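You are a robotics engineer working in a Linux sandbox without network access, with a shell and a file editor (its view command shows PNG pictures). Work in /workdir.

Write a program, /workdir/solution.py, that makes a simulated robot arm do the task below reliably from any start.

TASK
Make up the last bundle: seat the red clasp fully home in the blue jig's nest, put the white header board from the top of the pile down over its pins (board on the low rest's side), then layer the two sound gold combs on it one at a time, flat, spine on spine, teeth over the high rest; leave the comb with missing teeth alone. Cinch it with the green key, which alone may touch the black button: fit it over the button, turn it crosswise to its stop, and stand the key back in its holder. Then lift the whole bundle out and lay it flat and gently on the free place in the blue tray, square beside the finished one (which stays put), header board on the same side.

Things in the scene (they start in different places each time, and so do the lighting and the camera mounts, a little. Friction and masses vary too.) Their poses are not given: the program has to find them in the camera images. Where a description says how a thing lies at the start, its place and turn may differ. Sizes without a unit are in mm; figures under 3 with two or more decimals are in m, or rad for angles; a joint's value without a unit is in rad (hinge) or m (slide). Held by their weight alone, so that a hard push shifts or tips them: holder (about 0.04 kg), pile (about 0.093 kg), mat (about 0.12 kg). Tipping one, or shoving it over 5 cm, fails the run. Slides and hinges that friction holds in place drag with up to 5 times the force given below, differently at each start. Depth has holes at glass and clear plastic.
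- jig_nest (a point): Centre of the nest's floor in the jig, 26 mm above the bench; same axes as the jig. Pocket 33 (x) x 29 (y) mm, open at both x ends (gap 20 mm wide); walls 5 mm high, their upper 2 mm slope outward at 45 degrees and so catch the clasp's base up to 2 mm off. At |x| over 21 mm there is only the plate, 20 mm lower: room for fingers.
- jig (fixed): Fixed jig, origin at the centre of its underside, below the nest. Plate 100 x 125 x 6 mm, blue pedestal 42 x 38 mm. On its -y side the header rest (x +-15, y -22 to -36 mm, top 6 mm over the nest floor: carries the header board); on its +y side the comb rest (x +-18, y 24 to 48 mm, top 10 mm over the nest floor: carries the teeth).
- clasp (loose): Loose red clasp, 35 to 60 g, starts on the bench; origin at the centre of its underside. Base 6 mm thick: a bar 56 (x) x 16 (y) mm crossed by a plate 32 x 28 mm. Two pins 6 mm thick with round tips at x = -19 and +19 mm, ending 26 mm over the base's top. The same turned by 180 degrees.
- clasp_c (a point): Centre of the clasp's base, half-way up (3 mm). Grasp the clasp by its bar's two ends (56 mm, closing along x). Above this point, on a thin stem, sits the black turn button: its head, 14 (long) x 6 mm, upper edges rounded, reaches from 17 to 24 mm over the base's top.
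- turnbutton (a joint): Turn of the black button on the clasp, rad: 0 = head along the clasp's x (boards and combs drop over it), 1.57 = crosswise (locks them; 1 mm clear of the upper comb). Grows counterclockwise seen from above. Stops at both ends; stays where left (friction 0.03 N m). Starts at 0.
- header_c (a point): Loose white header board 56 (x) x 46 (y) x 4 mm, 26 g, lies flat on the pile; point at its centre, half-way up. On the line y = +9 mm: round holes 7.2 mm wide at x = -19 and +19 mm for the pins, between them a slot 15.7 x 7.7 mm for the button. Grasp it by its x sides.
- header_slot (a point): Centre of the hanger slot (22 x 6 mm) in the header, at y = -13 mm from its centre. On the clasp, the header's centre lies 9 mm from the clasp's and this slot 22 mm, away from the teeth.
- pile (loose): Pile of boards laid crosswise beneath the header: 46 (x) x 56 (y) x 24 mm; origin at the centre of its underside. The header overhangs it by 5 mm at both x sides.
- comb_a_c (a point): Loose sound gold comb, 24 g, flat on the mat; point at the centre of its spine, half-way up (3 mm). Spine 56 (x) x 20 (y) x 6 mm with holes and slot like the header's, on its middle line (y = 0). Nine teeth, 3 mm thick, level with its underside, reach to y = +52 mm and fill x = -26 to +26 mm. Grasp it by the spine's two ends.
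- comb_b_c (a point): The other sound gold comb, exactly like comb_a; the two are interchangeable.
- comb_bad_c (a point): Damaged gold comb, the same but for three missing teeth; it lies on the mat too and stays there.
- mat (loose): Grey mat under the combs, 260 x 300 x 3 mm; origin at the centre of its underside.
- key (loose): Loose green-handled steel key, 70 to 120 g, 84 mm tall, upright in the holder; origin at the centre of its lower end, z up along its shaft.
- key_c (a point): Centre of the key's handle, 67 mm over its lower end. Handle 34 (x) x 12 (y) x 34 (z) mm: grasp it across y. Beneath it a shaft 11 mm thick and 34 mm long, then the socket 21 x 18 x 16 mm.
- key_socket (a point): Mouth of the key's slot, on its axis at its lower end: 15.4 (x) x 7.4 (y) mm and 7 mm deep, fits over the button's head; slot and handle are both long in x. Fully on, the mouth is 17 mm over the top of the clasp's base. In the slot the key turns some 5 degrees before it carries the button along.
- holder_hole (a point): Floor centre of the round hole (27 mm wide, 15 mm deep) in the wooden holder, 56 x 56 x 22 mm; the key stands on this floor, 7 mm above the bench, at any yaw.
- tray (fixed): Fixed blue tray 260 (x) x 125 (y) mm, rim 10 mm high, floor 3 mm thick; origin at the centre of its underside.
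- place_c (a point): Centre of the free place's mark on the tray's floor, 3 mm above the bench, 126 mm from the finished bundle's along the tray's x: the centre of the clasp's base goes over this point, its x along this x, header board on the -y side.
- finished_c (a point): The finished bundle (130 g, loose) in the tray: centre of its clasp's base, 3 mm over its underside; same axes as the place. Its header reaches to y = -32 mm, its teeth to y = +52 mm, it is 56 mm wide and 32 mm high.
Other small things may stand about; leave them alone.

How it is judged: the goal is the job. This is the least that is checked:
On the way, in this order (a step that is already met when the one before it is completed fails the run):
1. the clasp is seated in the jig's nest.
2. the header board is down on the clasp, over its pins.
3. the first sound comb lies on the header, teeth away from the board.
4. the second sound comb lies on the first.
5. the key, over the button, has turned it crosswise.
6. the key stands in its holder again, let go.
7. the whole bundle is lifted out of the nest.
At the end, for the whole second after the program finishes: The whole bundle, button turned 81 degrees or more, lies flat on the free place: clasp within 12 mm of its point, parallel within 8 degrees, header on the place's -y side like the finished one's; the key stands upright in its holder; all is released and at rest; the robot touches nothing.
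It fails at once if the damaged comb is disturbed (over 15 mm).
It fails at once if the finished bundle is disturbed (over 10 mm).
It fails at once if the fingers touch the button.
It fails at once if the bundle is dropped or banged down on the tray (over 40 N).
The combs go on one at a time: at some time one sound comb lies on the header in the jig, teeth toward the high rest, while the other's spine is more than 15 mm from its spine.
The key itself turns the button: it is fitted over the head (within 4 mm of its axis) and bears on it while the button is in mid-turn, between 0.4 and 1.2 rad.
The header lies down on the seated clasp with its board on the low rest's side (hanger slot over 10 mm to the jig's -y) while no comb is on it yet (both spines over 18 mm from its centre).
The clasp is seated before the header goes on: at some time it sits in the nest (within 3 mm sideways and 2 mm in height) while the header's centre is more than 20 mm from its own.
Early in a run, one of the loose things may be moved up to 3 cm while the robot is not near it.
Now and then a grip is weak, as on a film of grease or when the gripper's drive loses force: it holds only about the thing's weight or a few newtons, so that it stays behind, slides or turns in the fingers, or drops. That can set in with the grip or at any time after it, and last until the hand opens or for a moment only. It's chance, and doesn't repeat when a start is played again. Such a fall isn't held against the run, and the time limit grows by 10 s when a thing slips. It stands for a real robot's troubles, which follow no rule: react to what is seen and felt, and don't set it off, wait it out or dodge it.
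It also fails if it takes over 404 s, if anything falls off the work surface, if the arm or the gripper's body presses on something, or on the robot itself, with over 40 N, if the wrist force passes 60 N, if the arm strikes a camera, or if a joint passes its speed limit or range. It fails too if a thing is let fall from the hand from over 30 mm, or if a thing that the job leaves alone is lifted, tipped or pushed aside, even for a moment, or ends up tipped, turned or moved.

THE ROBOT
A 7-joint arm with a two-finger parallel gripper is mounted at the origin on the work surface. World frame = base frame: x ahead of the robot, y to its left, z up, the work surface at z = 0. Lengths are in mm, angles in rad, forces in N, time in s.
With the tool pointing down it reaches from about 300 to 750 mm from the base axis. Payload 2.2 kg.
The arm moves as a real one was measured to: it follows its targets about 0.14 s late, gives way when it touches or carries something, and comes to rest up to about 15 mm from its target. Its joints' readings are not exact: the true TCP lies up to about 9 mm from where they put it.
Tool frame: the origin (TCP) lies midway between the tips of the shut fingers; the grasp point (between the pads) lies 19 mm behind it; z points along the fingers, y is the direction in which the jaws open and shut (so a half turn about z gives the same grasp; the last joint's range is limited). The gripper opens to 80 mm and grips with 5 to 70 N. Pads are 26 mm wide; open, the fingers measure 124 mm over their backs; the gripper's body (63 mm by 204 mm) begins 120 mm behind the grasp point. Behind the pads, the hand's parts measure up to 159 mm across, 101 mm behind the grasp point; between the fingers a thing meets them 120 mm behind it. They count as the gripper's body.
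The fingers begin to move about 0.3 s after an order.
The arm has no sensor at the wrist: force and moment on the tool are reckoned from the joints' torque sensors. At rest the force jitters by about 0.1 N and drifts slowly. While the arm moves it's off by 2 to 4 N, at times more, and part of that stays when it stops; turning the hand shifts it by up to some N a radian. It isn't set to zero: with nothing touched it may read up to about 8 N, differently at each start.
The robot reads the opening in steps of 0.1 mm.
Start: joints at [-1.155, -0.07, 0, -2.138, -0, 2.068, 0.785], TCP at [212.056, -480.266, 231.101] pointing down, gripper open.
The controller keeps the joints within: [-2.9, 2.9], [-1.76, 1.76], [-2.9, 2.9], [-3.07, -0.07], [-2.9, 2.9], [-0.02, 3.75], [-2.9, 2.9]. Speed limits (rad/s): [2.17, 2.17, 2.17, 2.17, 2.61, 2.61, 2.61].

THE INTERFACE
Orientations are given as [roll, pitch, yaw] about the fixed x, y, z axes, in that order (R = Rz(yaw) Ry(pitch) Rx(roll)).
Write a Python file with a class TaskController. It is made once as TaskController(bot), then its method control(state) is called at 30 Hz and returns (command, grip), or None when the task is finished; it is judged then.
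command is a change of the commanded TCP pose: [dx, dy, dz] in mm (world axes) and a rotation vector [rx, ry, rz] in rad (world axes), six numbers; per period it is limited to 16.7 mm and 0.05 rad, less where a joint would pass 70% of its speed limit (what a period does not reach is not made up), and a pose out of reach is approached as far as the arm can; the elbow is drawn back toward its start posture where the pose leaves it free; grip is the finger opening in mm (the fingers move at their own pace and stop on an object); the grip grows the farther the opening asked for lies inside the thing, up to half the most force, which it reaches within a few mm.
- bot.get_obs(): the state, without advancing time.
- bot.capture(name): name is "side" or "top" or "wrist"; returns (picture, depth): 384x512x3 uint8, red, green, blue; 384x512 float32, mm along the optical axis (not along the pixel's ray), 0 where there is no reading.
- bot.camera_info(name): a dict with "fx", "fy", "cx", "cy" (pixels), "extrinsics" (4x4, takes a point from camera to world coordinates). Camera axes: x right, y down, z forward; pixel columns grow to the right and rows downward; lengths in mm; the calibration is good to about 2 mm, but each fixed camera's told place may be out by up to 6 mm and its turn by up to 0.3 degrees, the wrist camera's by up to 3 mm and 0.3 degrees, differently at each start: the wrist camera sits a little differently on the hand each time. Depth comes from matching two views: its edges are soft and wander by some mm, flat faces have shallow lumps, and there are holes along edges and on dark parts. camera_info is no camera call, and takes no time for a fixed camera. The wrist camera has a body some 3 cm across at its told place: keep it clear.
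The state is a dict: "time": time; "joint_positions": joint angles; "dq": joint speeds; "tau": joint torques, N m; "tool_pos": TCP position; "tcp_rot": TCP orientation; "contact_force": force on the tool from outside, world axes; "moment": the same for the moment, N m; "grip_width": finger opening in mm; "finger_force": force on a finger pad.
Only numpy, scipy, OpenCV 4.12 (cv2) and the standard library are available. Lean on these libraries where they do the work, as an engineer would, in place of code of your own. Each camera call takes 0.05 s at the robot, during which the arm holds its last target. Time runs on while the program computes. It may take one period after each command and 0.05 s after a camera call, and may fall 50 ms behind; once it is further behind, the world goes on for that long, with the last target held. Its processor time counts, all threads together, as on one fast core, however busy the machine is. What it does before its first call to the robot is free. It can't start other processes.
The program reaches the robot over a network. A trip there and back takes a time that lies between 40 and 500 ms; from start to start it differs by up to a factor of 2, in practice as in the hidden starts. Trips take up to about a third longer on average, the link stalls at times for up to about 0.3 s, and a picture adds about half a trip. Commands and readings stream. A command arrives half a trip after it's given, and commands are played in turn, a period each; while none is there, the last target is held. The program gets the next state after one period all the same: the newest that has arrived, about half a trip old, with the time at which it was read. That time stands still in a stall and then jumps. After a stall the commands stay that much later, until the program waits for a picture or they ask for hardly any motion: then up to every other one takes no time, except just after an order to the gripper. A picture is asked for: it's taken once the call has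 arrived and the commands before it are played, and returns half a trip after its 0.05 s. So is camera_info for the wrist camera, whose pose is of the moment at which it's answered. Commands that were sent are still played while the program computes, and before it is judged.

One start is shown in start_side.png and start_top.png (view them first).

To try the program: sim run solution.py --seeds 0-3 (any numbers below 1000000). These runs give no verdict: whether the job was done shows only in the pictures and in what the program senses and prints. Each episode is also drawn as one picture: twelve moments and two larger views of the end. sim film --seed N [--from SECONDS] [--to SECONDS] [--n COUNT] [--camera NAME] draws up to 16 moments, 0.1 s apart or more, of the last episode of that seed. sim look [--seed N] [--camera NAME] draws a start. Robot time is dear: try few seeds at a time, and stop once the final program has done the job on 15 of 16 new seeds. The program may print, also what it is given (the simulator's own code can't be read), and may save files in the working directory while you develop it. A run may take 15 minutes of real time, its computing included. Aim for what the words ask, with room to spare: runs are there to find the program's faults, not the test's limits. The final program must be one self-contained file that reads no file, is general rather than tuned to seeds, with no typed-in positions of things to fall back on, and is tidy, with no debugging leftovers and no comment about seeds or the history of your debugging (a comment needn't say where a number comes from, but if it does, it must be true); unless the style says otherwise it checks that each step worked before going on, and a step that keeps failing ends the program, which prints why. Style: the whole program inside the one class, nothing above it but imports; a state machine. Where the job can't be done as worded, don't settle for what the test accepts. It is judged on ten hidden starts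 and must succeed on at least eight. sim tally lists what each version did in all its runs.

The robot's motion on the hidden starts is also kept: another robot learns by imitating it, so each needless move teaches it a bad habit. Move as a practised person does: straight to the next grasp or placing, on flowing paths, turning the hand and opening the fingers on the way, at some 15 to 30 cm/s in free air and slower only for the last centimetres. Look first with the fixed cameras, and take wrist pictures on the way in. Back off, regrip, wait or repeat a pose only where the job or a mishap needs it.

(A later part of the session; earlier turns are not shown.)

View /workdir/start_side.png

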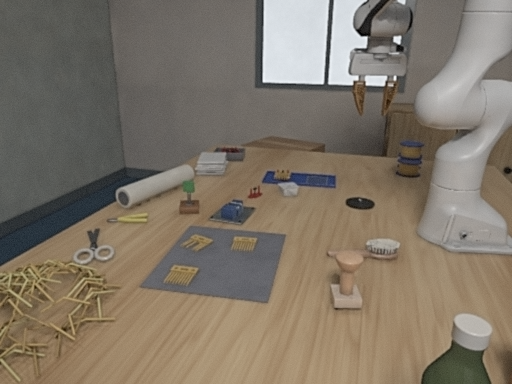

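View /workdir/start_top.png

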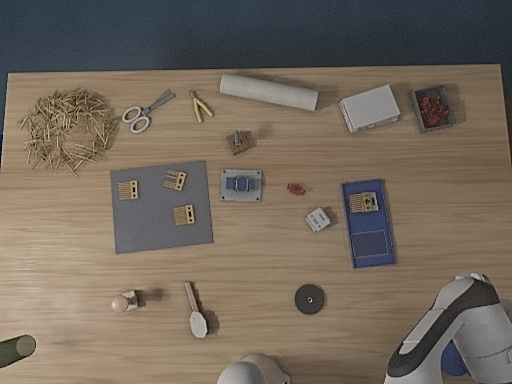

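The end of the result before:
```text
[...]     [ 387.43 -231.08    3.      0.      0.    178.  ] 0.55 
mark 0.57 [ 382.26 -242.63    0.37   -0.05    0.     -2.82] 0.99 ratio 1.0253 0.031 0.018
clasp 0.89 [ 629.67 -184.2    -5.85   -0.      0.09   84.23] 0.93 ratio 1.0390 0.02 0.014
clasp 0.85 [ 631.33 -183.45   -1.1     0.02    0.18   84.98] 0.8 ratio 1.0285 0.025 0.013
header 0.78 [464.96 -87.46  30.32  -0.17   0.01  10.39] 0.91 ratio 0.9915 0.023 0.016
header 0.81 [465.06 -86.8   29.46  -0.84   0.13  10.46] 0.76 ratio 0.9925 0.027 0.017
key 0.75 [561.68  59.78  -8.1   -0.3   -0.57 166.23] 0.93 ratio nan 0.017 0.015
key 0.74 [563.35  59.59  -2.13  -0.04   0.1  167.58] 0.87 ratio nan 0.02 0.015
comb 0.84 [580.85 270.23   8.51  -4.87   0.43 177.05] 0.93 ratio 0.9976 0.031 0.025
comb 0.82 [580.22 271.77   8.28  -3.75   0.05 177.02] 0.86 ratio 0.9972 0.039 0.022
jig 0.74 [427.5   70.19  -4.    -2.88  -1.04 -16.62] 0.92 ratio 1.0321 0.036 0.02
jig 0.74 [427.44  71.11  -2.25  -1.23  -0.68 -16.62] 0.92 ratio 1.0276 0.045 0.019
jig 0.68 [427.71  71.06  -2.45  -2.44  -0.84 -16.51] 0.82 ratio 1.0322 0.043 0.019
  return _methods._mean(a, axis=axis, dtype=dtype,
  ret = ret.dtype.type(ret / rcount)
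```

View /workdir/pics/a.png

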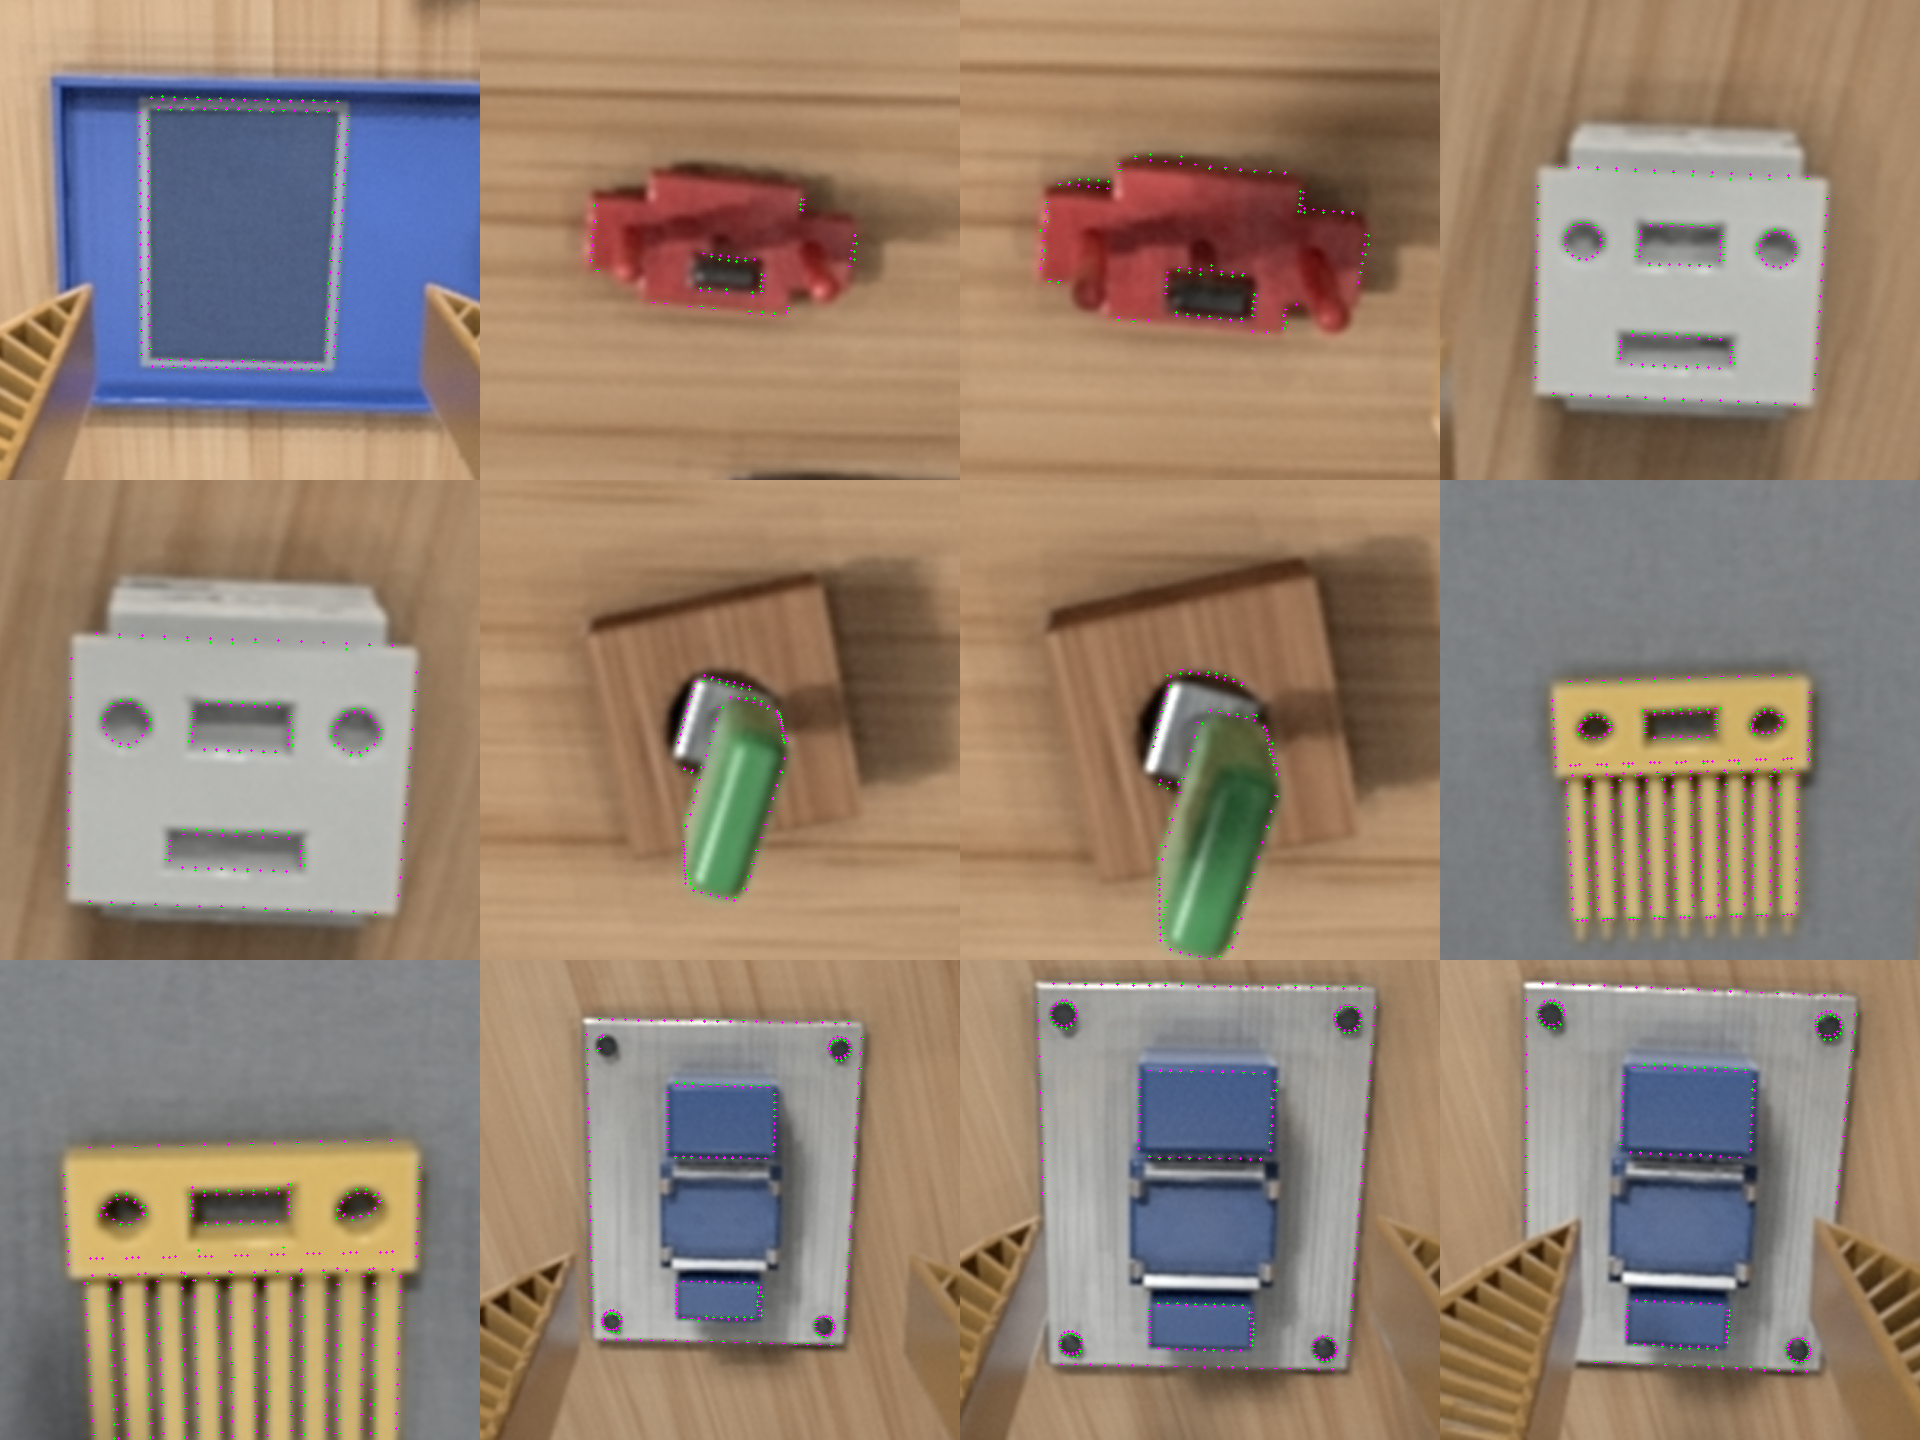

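```bash
cd /workdir; python3 - <<'E'
f='src/30_vision.py';s=open(f).read()
s=s.replace(" * self.depth_scale","")
s=s.replace('''                return np.concatenate([weights * np.sum((pixels[:len(points)] - found) * normals, 1),
                                       (distance[len(points):] - depths) * depth_weight / np.sqrt(len(face) + 10),
                                       x * stiffness])

            result = least_squares(residuals, step, loss="soft_l1", f_scale=0.5, x_scale=[1, 1, 1, 0.02, 0.02, 0.02],
                                   max_nfev=12)
''','''                across = np.sum((pixels[:len(points)] - found) * normals, 1)
                deeper = distance[len(points):] - depths
                # arcsinh keeps stray edges and depth lumps from pulling the fit
                return np.concatenate([weights * np.arcsinh(2 * across) / 2,
                                       np.arcsinh(deeper) * 4 / np.sqrt(len(face) + 10), x * stiffness])

            result = least_squares(residuals, step, x_scale=[1, 1, 1, 0.02, 0.02, 0.02], max_nfev=12, ftol=1e-4)
''').replace("< 1.2 * weights","< 0.8 * weights").replace(", depth_weight=3.0","").replace("tilt=0.005","tilt=0.004")
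s=s.replace('''(box(x - 2, x + 2, 10, 48), 0, 3, gold, "outline")''','''(box(x - 2, x + 2, 10, 48), 0, 3, gold, "sides")''')
s=s.replace('''                z = bottom if facing[i] and edges != "top" else top
''','''                if edges == "sides" and a[1] == b[1]:
                    continue
                z = bottom if facing[i] and edges != "top" else top
''')
s=s.replace("np.uint8(yellow < 0.1)","np.uint8(abs(yellow) < 0.1)")
s=s.replace("for x in (-42, 42) for y in (-48, 60)","for x in (-41, 41) for y in (-47, 59)").replace("box(-38, 38, -53, 53)","box(-37.5, 37.5, -51.5, 51.5)").replace("box(-35, 35, -50, 50)","box(-34, 34, -48.5, 48.5)")
open(f,'w').write(s)
E
cat >> vt.py <<'E'
def edge_res(v,k,T,acc):
    pts,f,n,w=C.find_edges(v,k,T,3);px,ds=C.project(v,C.apply(T,pts))
    Q=C.apply(np.linalg.inv(T),C.on_level(v,f,C.apply(T,pts)[:,2:]))-pts
    P,D=C.edge_samples(k,C.apply(np.linalg.inv(T),v.camera[:3,3]));g={}
    for a,q,ww in zip(pts,Q,w):
        if ww<.2:continue
        d=D[np.argmin(abs(P-a).sum(1))]
        if abs(d[0])>.999:g.setdefault(('y',round(a[1],1),round(a[2],1)),[]).append(q[1:2])
        elif abs(d[1])>.999:g.setdefault(('x',round(a[0],1),round(a[2],1)),[]).append(q[:1])
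        elif abs(d[2])<.5:g.setdefault(('o',np.sign(a[0]),np.sign(a[1]) if k=='jig' else 0),[]).append(np.r_[2*q[:2],q[0]*d[1]-q[1]*d[0]])
    for kk,x in g.items():
        if len(x)>=(10 if kk[0]=='o' else 3):acc.setdefault((k,)+kk,[]).append(np.mean(x,0))
def show_res(acc):
    for k in sorted(acc):print(*k,len(acc[k]),np.mean(acc[k],0),np.std(acc[k],0))
E
cat > v.py <<'E'
from vt import *
acc={};ims=[]
for sf,fs in (('s1_4450',['exp1','exp2_321']),('s0_1219',['exp2_303'])):
  o=pickle.load(open(f'd/{sf}.pk','rb'))
  top=C.make_view(*o['top'],o['top_i'],o['top_i']['extrinsics']);W={k:C.search(top,k) for k in ('clasp','header','comb','key','jig','tray')}
  for f in fs:
    l,p=pickle.load(open(f'd/{f}.pk','rb'))
    for n,(im,d),st in (p if f=='exp1' else p[:2]):
        v=C.make_view(im,d,WI,TT(st)@HE);k={'place':'mark','g':'jig','a':'jig','b':'jig'}.get(n,n)
        T=min(W['tray' if k=='mark' else k],key=lambda f:np.linalg.norm(f[0][:3,3]-st['tool_pos']))[0]
        T1,s=C.match(v,k,T[:3,3],45,C.yaw_of(T)+np.radians([-12,0,12]))
        T2,a=C.fit(v,k,T1);print(k,round(s,2),ps(T2),round(a,2),abs(st['dq']).max().round(3));edge_res(v,k,T2,acc)
        ims.append(overlay(v,[(k,T2)],125 if k in('jig','mark') else 75,480))
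show_res(acc);grid(ims[:16],4,'pics/a.png')
E
OMP_NUM_THREADS=1 python3 v.py
```

View /workdir/pics/a.png

```text
mark 0.65 [ 382.24 -240.48    7.6    -0.19    0.02   -2.79] 0.96 0.007
clasp 0.89 [ 633.76 -182.84    5.4     0.03    0.01   85.04] 0.78 0.003
clasp 0.85 [ 633.78 -182.77    5.05    0.05    0.     84.47] 0.77 0.004
header 0.78 [465.07 -88.11  28.36  -0.1    0.01  10.42] 0.92 0.011
header 0.81 [465.19 -87.44  28.25  -0.14  -0.02  10.56] 0.71 0.005
key 0.75 [568.63  60.19  11.45   0.11  -0.16 169.8 ] 0.7 0.01
key 0.74 [567.24  60.    11.36   0.07  -0.03 171.51] 0.65 0.005
comb 0.84 [580.82 269.72   7.83   0.01   0.05 176.96] 1.0 0.016
comb 0.82 [580.21 271.27   7.65   0.02   0.02 176.93] 0.99 0.009
jig 0.74 [427.61  71.71   3.46   0.02   0.1  -16.64] 0.68 0.008
jig 0.75 [427.56  72.39   3.41  -0.09   0.04 -16.66] 0.73 0.002
jig 0.68 [427.74  72.44   3.2    0.05  -0.01 -16.67] 0.67 0.001
jig 0.52 [434.19  95.5   -1.04  -0.16   0.03 -31.65] 0.15 0.003
jig 0.79 [428.21  72.04   3.37  -0.33   0.23 -16.66] 0.66 0.038
jig 0.75 [428.49  72.8    3.71  -0.53   0.19 -16.68] 0.72 0.002
jig 0.61 [427.44  52.15   3.64  -0.24  -0.08  15.47] 0.81 0.021
jig 0.6 [427.45  52.34   3.69  -0.3   -0.05  15.36] 0.82 0.002
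clasp x -28.0 6.0 2 [0.09] [0.01]
clasp x -16.0 6.0 2 [0.28] [0.06]
clasp x -7.0 29.0 2 [0.32] [0.05]
clasp x 7.0 23.0 2 [-0.63] [0.28]
clasp x 16.0 0.0 2 [-0.37] [0.09]
clasp x 28.0 6.0 2 [-0.48] [0.04]
clasp y -14.0 0.0 2 [-0.61] [0.34]
clasp y -8.0 0.0 2 [0.15] [0.06]
clasp y -3.0 23.0 2 [0.79] [0.3]
clasp y 3.0 29.0 2 [-0.4] [0.1]
clasp y 8.0 6.0 2 [0.29] [0.03]
clasp y 14.0 6.0 2 [-0.] [0.08]
comb o -1.0 0 2 [ 0.15 -0.19 -0.12] [0.04 0.08 0.01]
comb o 1.0 0 2 [-0.   -0.16 -0.1 ] [0.13 0.07 0.01]
comb x -28.0 6.0 2 [-0.09] [0.07]
comb x -26.0 3.0 2 [0.17] [0.]
comb x -22.0 0.0 2 [-0.38] [0.12]
comb x -20.0 3.0 2 [0.2] [0.02]
comb x -16.0 0.0 2 [-0.36] [0.]
comb x -14.0 3.0 2 [0.28] [0.]
comb x -10.0 0.0 2 [-0.36] [0.02]
comb x -8.0 3.0 2 [0.12] [0.]
comb x -7.8 0.0 2 [-0.24] [0.11]
comb x -4.0 0.0 2 [-0.15] [0.]
comb x -2.0 3.0 2 [0.16] [0.01]
comb x 2.0 0.0 2 [-0.16] [0.]
comb x 4.0 3.0 2 [0.23] [0.03]
comb x 7.8 0.0 1 [0.45] [0.]
comb x 7.8 6.0 1 [0.32] [0.]
comb x 8.0 0.0 1 [-0.2] [0.]
comb x 8.0 3.0 1 [-0.19] [0.]
comb x 10.0 0.0 2 [0.28] [0.02]
comb x 14.0 3.0 2 [-0.23] [0.]
comb x 16.0 0.0 2 [0.21] [0.05]
comb x 20.0 3.0 2 [-0.11] [0.02]
comb x 22.0 0.0 2 [0.28] [0.08]
comb x 26.0 3.0 2 [-0.23] [0.04]
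comb x 28.0 6.0 2 [0.04] [0.02]
comb y -10.0 0.0 2 [0.18] [0.09]
comb y -3.8 6.0 2 [-0.48] [0.01]
comb y 3.8 0.0 2 [0.01] [0.01]
comb y 10.0 6.0 2 [0.13] [0.05]
header o -1.0 0 2 [-0.02  0.38 -0.37] [0.03 0.03 0.07]
header o 1.0 0 2 [-0.03  0.33 -0.39] [0.01 0.01 0.04]
header x -28.0 4.0 2 [-0.06] [0.01]
header x -11.0 4.0 2 [-0.51] [0.01]
header x -7.8 4.0 2 [-0.52] [0.02]
header x 7.8 4.0 2 [0.64] [0.06]
header x 11.0 4.0 2 [0.59] [0.02]
header x 28.0 4.0 2 [0.1] [0.02]
header y -32.0 4.0 2 [-0.37] [0.09]
header y -25.0 4.0 2 [-0.24] [0.05]
header y -19.0 4.0 2 [0.82] [0.14]
header y -3.8 4.0 2 [0.05] [0.03]
header y 3.8 4.0 2 [0.74] [0.13]
header y 14.0 0.0 2 [-0.34] [0.02]
jig o -1.0 -1.0 6 [ 0.12 -0.73 -0.15] [0.11 0.55 0.12]
jig o -1.0 1.0 7 [ 0.09 -0.46  0.  ] [0.14 0.49 0.08]
jig o 1.0 -1.0 7 [ 0.14 -0.77 -0.05] [0.14 0.59 0.13]
jig o 1.0 1.0 7 [ 0.13 -0.59 -0.06] [0.19 0.6  0.15]
jig x -50.0 6.0 8 [0.74] [0.53]
jig x -18.0 36.0 7 [0.14] [0.1]
jig x -15.0 32.0 8 [0.09] [0.07]
jig x 15.0 32.0 7 [-0.01] [0.25]
jig x 18.0 36.0 7 [-0.21] [0.37]
jig x 50.0 6.0 8 [-0.64] [0.39]
jig y -56.5 6.0 7 [0.68] [0.63]
jig y -36.0 32.0 7 [1.42] [0.67]
jig y -22.0 32.0 6 [1.39] [0.45]
jig y 24.0 36.0 8 [0.13] [0.21]
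jig y 48.0 36.0 8 [0.36] [0.2]
jig y 68.5 6.0 7 [-0.87] [0.51]
key x -17.0 51.0 2 [-0.13] [0.06]
key x -10.5 0.0 2 [0.47] [0.14]
key x 10.5 16.0 1 [0.41] [0.]
key x 17.0 83.0 1 [-1.02] [0.]
key y -9.0 0.0 2 [0.28] [0.19]
key y -6.0 51.0 2 [-0.09] [0.2]
key y 6.0 83.0 2 [-0.44] [0.07]
mark x -37.5 0.0 1 [0.2] [0.]
mark x -34.0 0.0 1 [0.2] [0.]
mark x 34.0 0.0 1 [-0.26] [0.]
mark x 37.5 0.0 1 [-0.16] [0.]
mark y -51.5 0.0 1 [-0.23] [0.]
mark y -48.5 0.0 1 [-0.03] [0.]
mark y 48.5 0.0 1 [-0.12] [0.]
mark y 51.5 0.0 1 [0.7] [0.]
```

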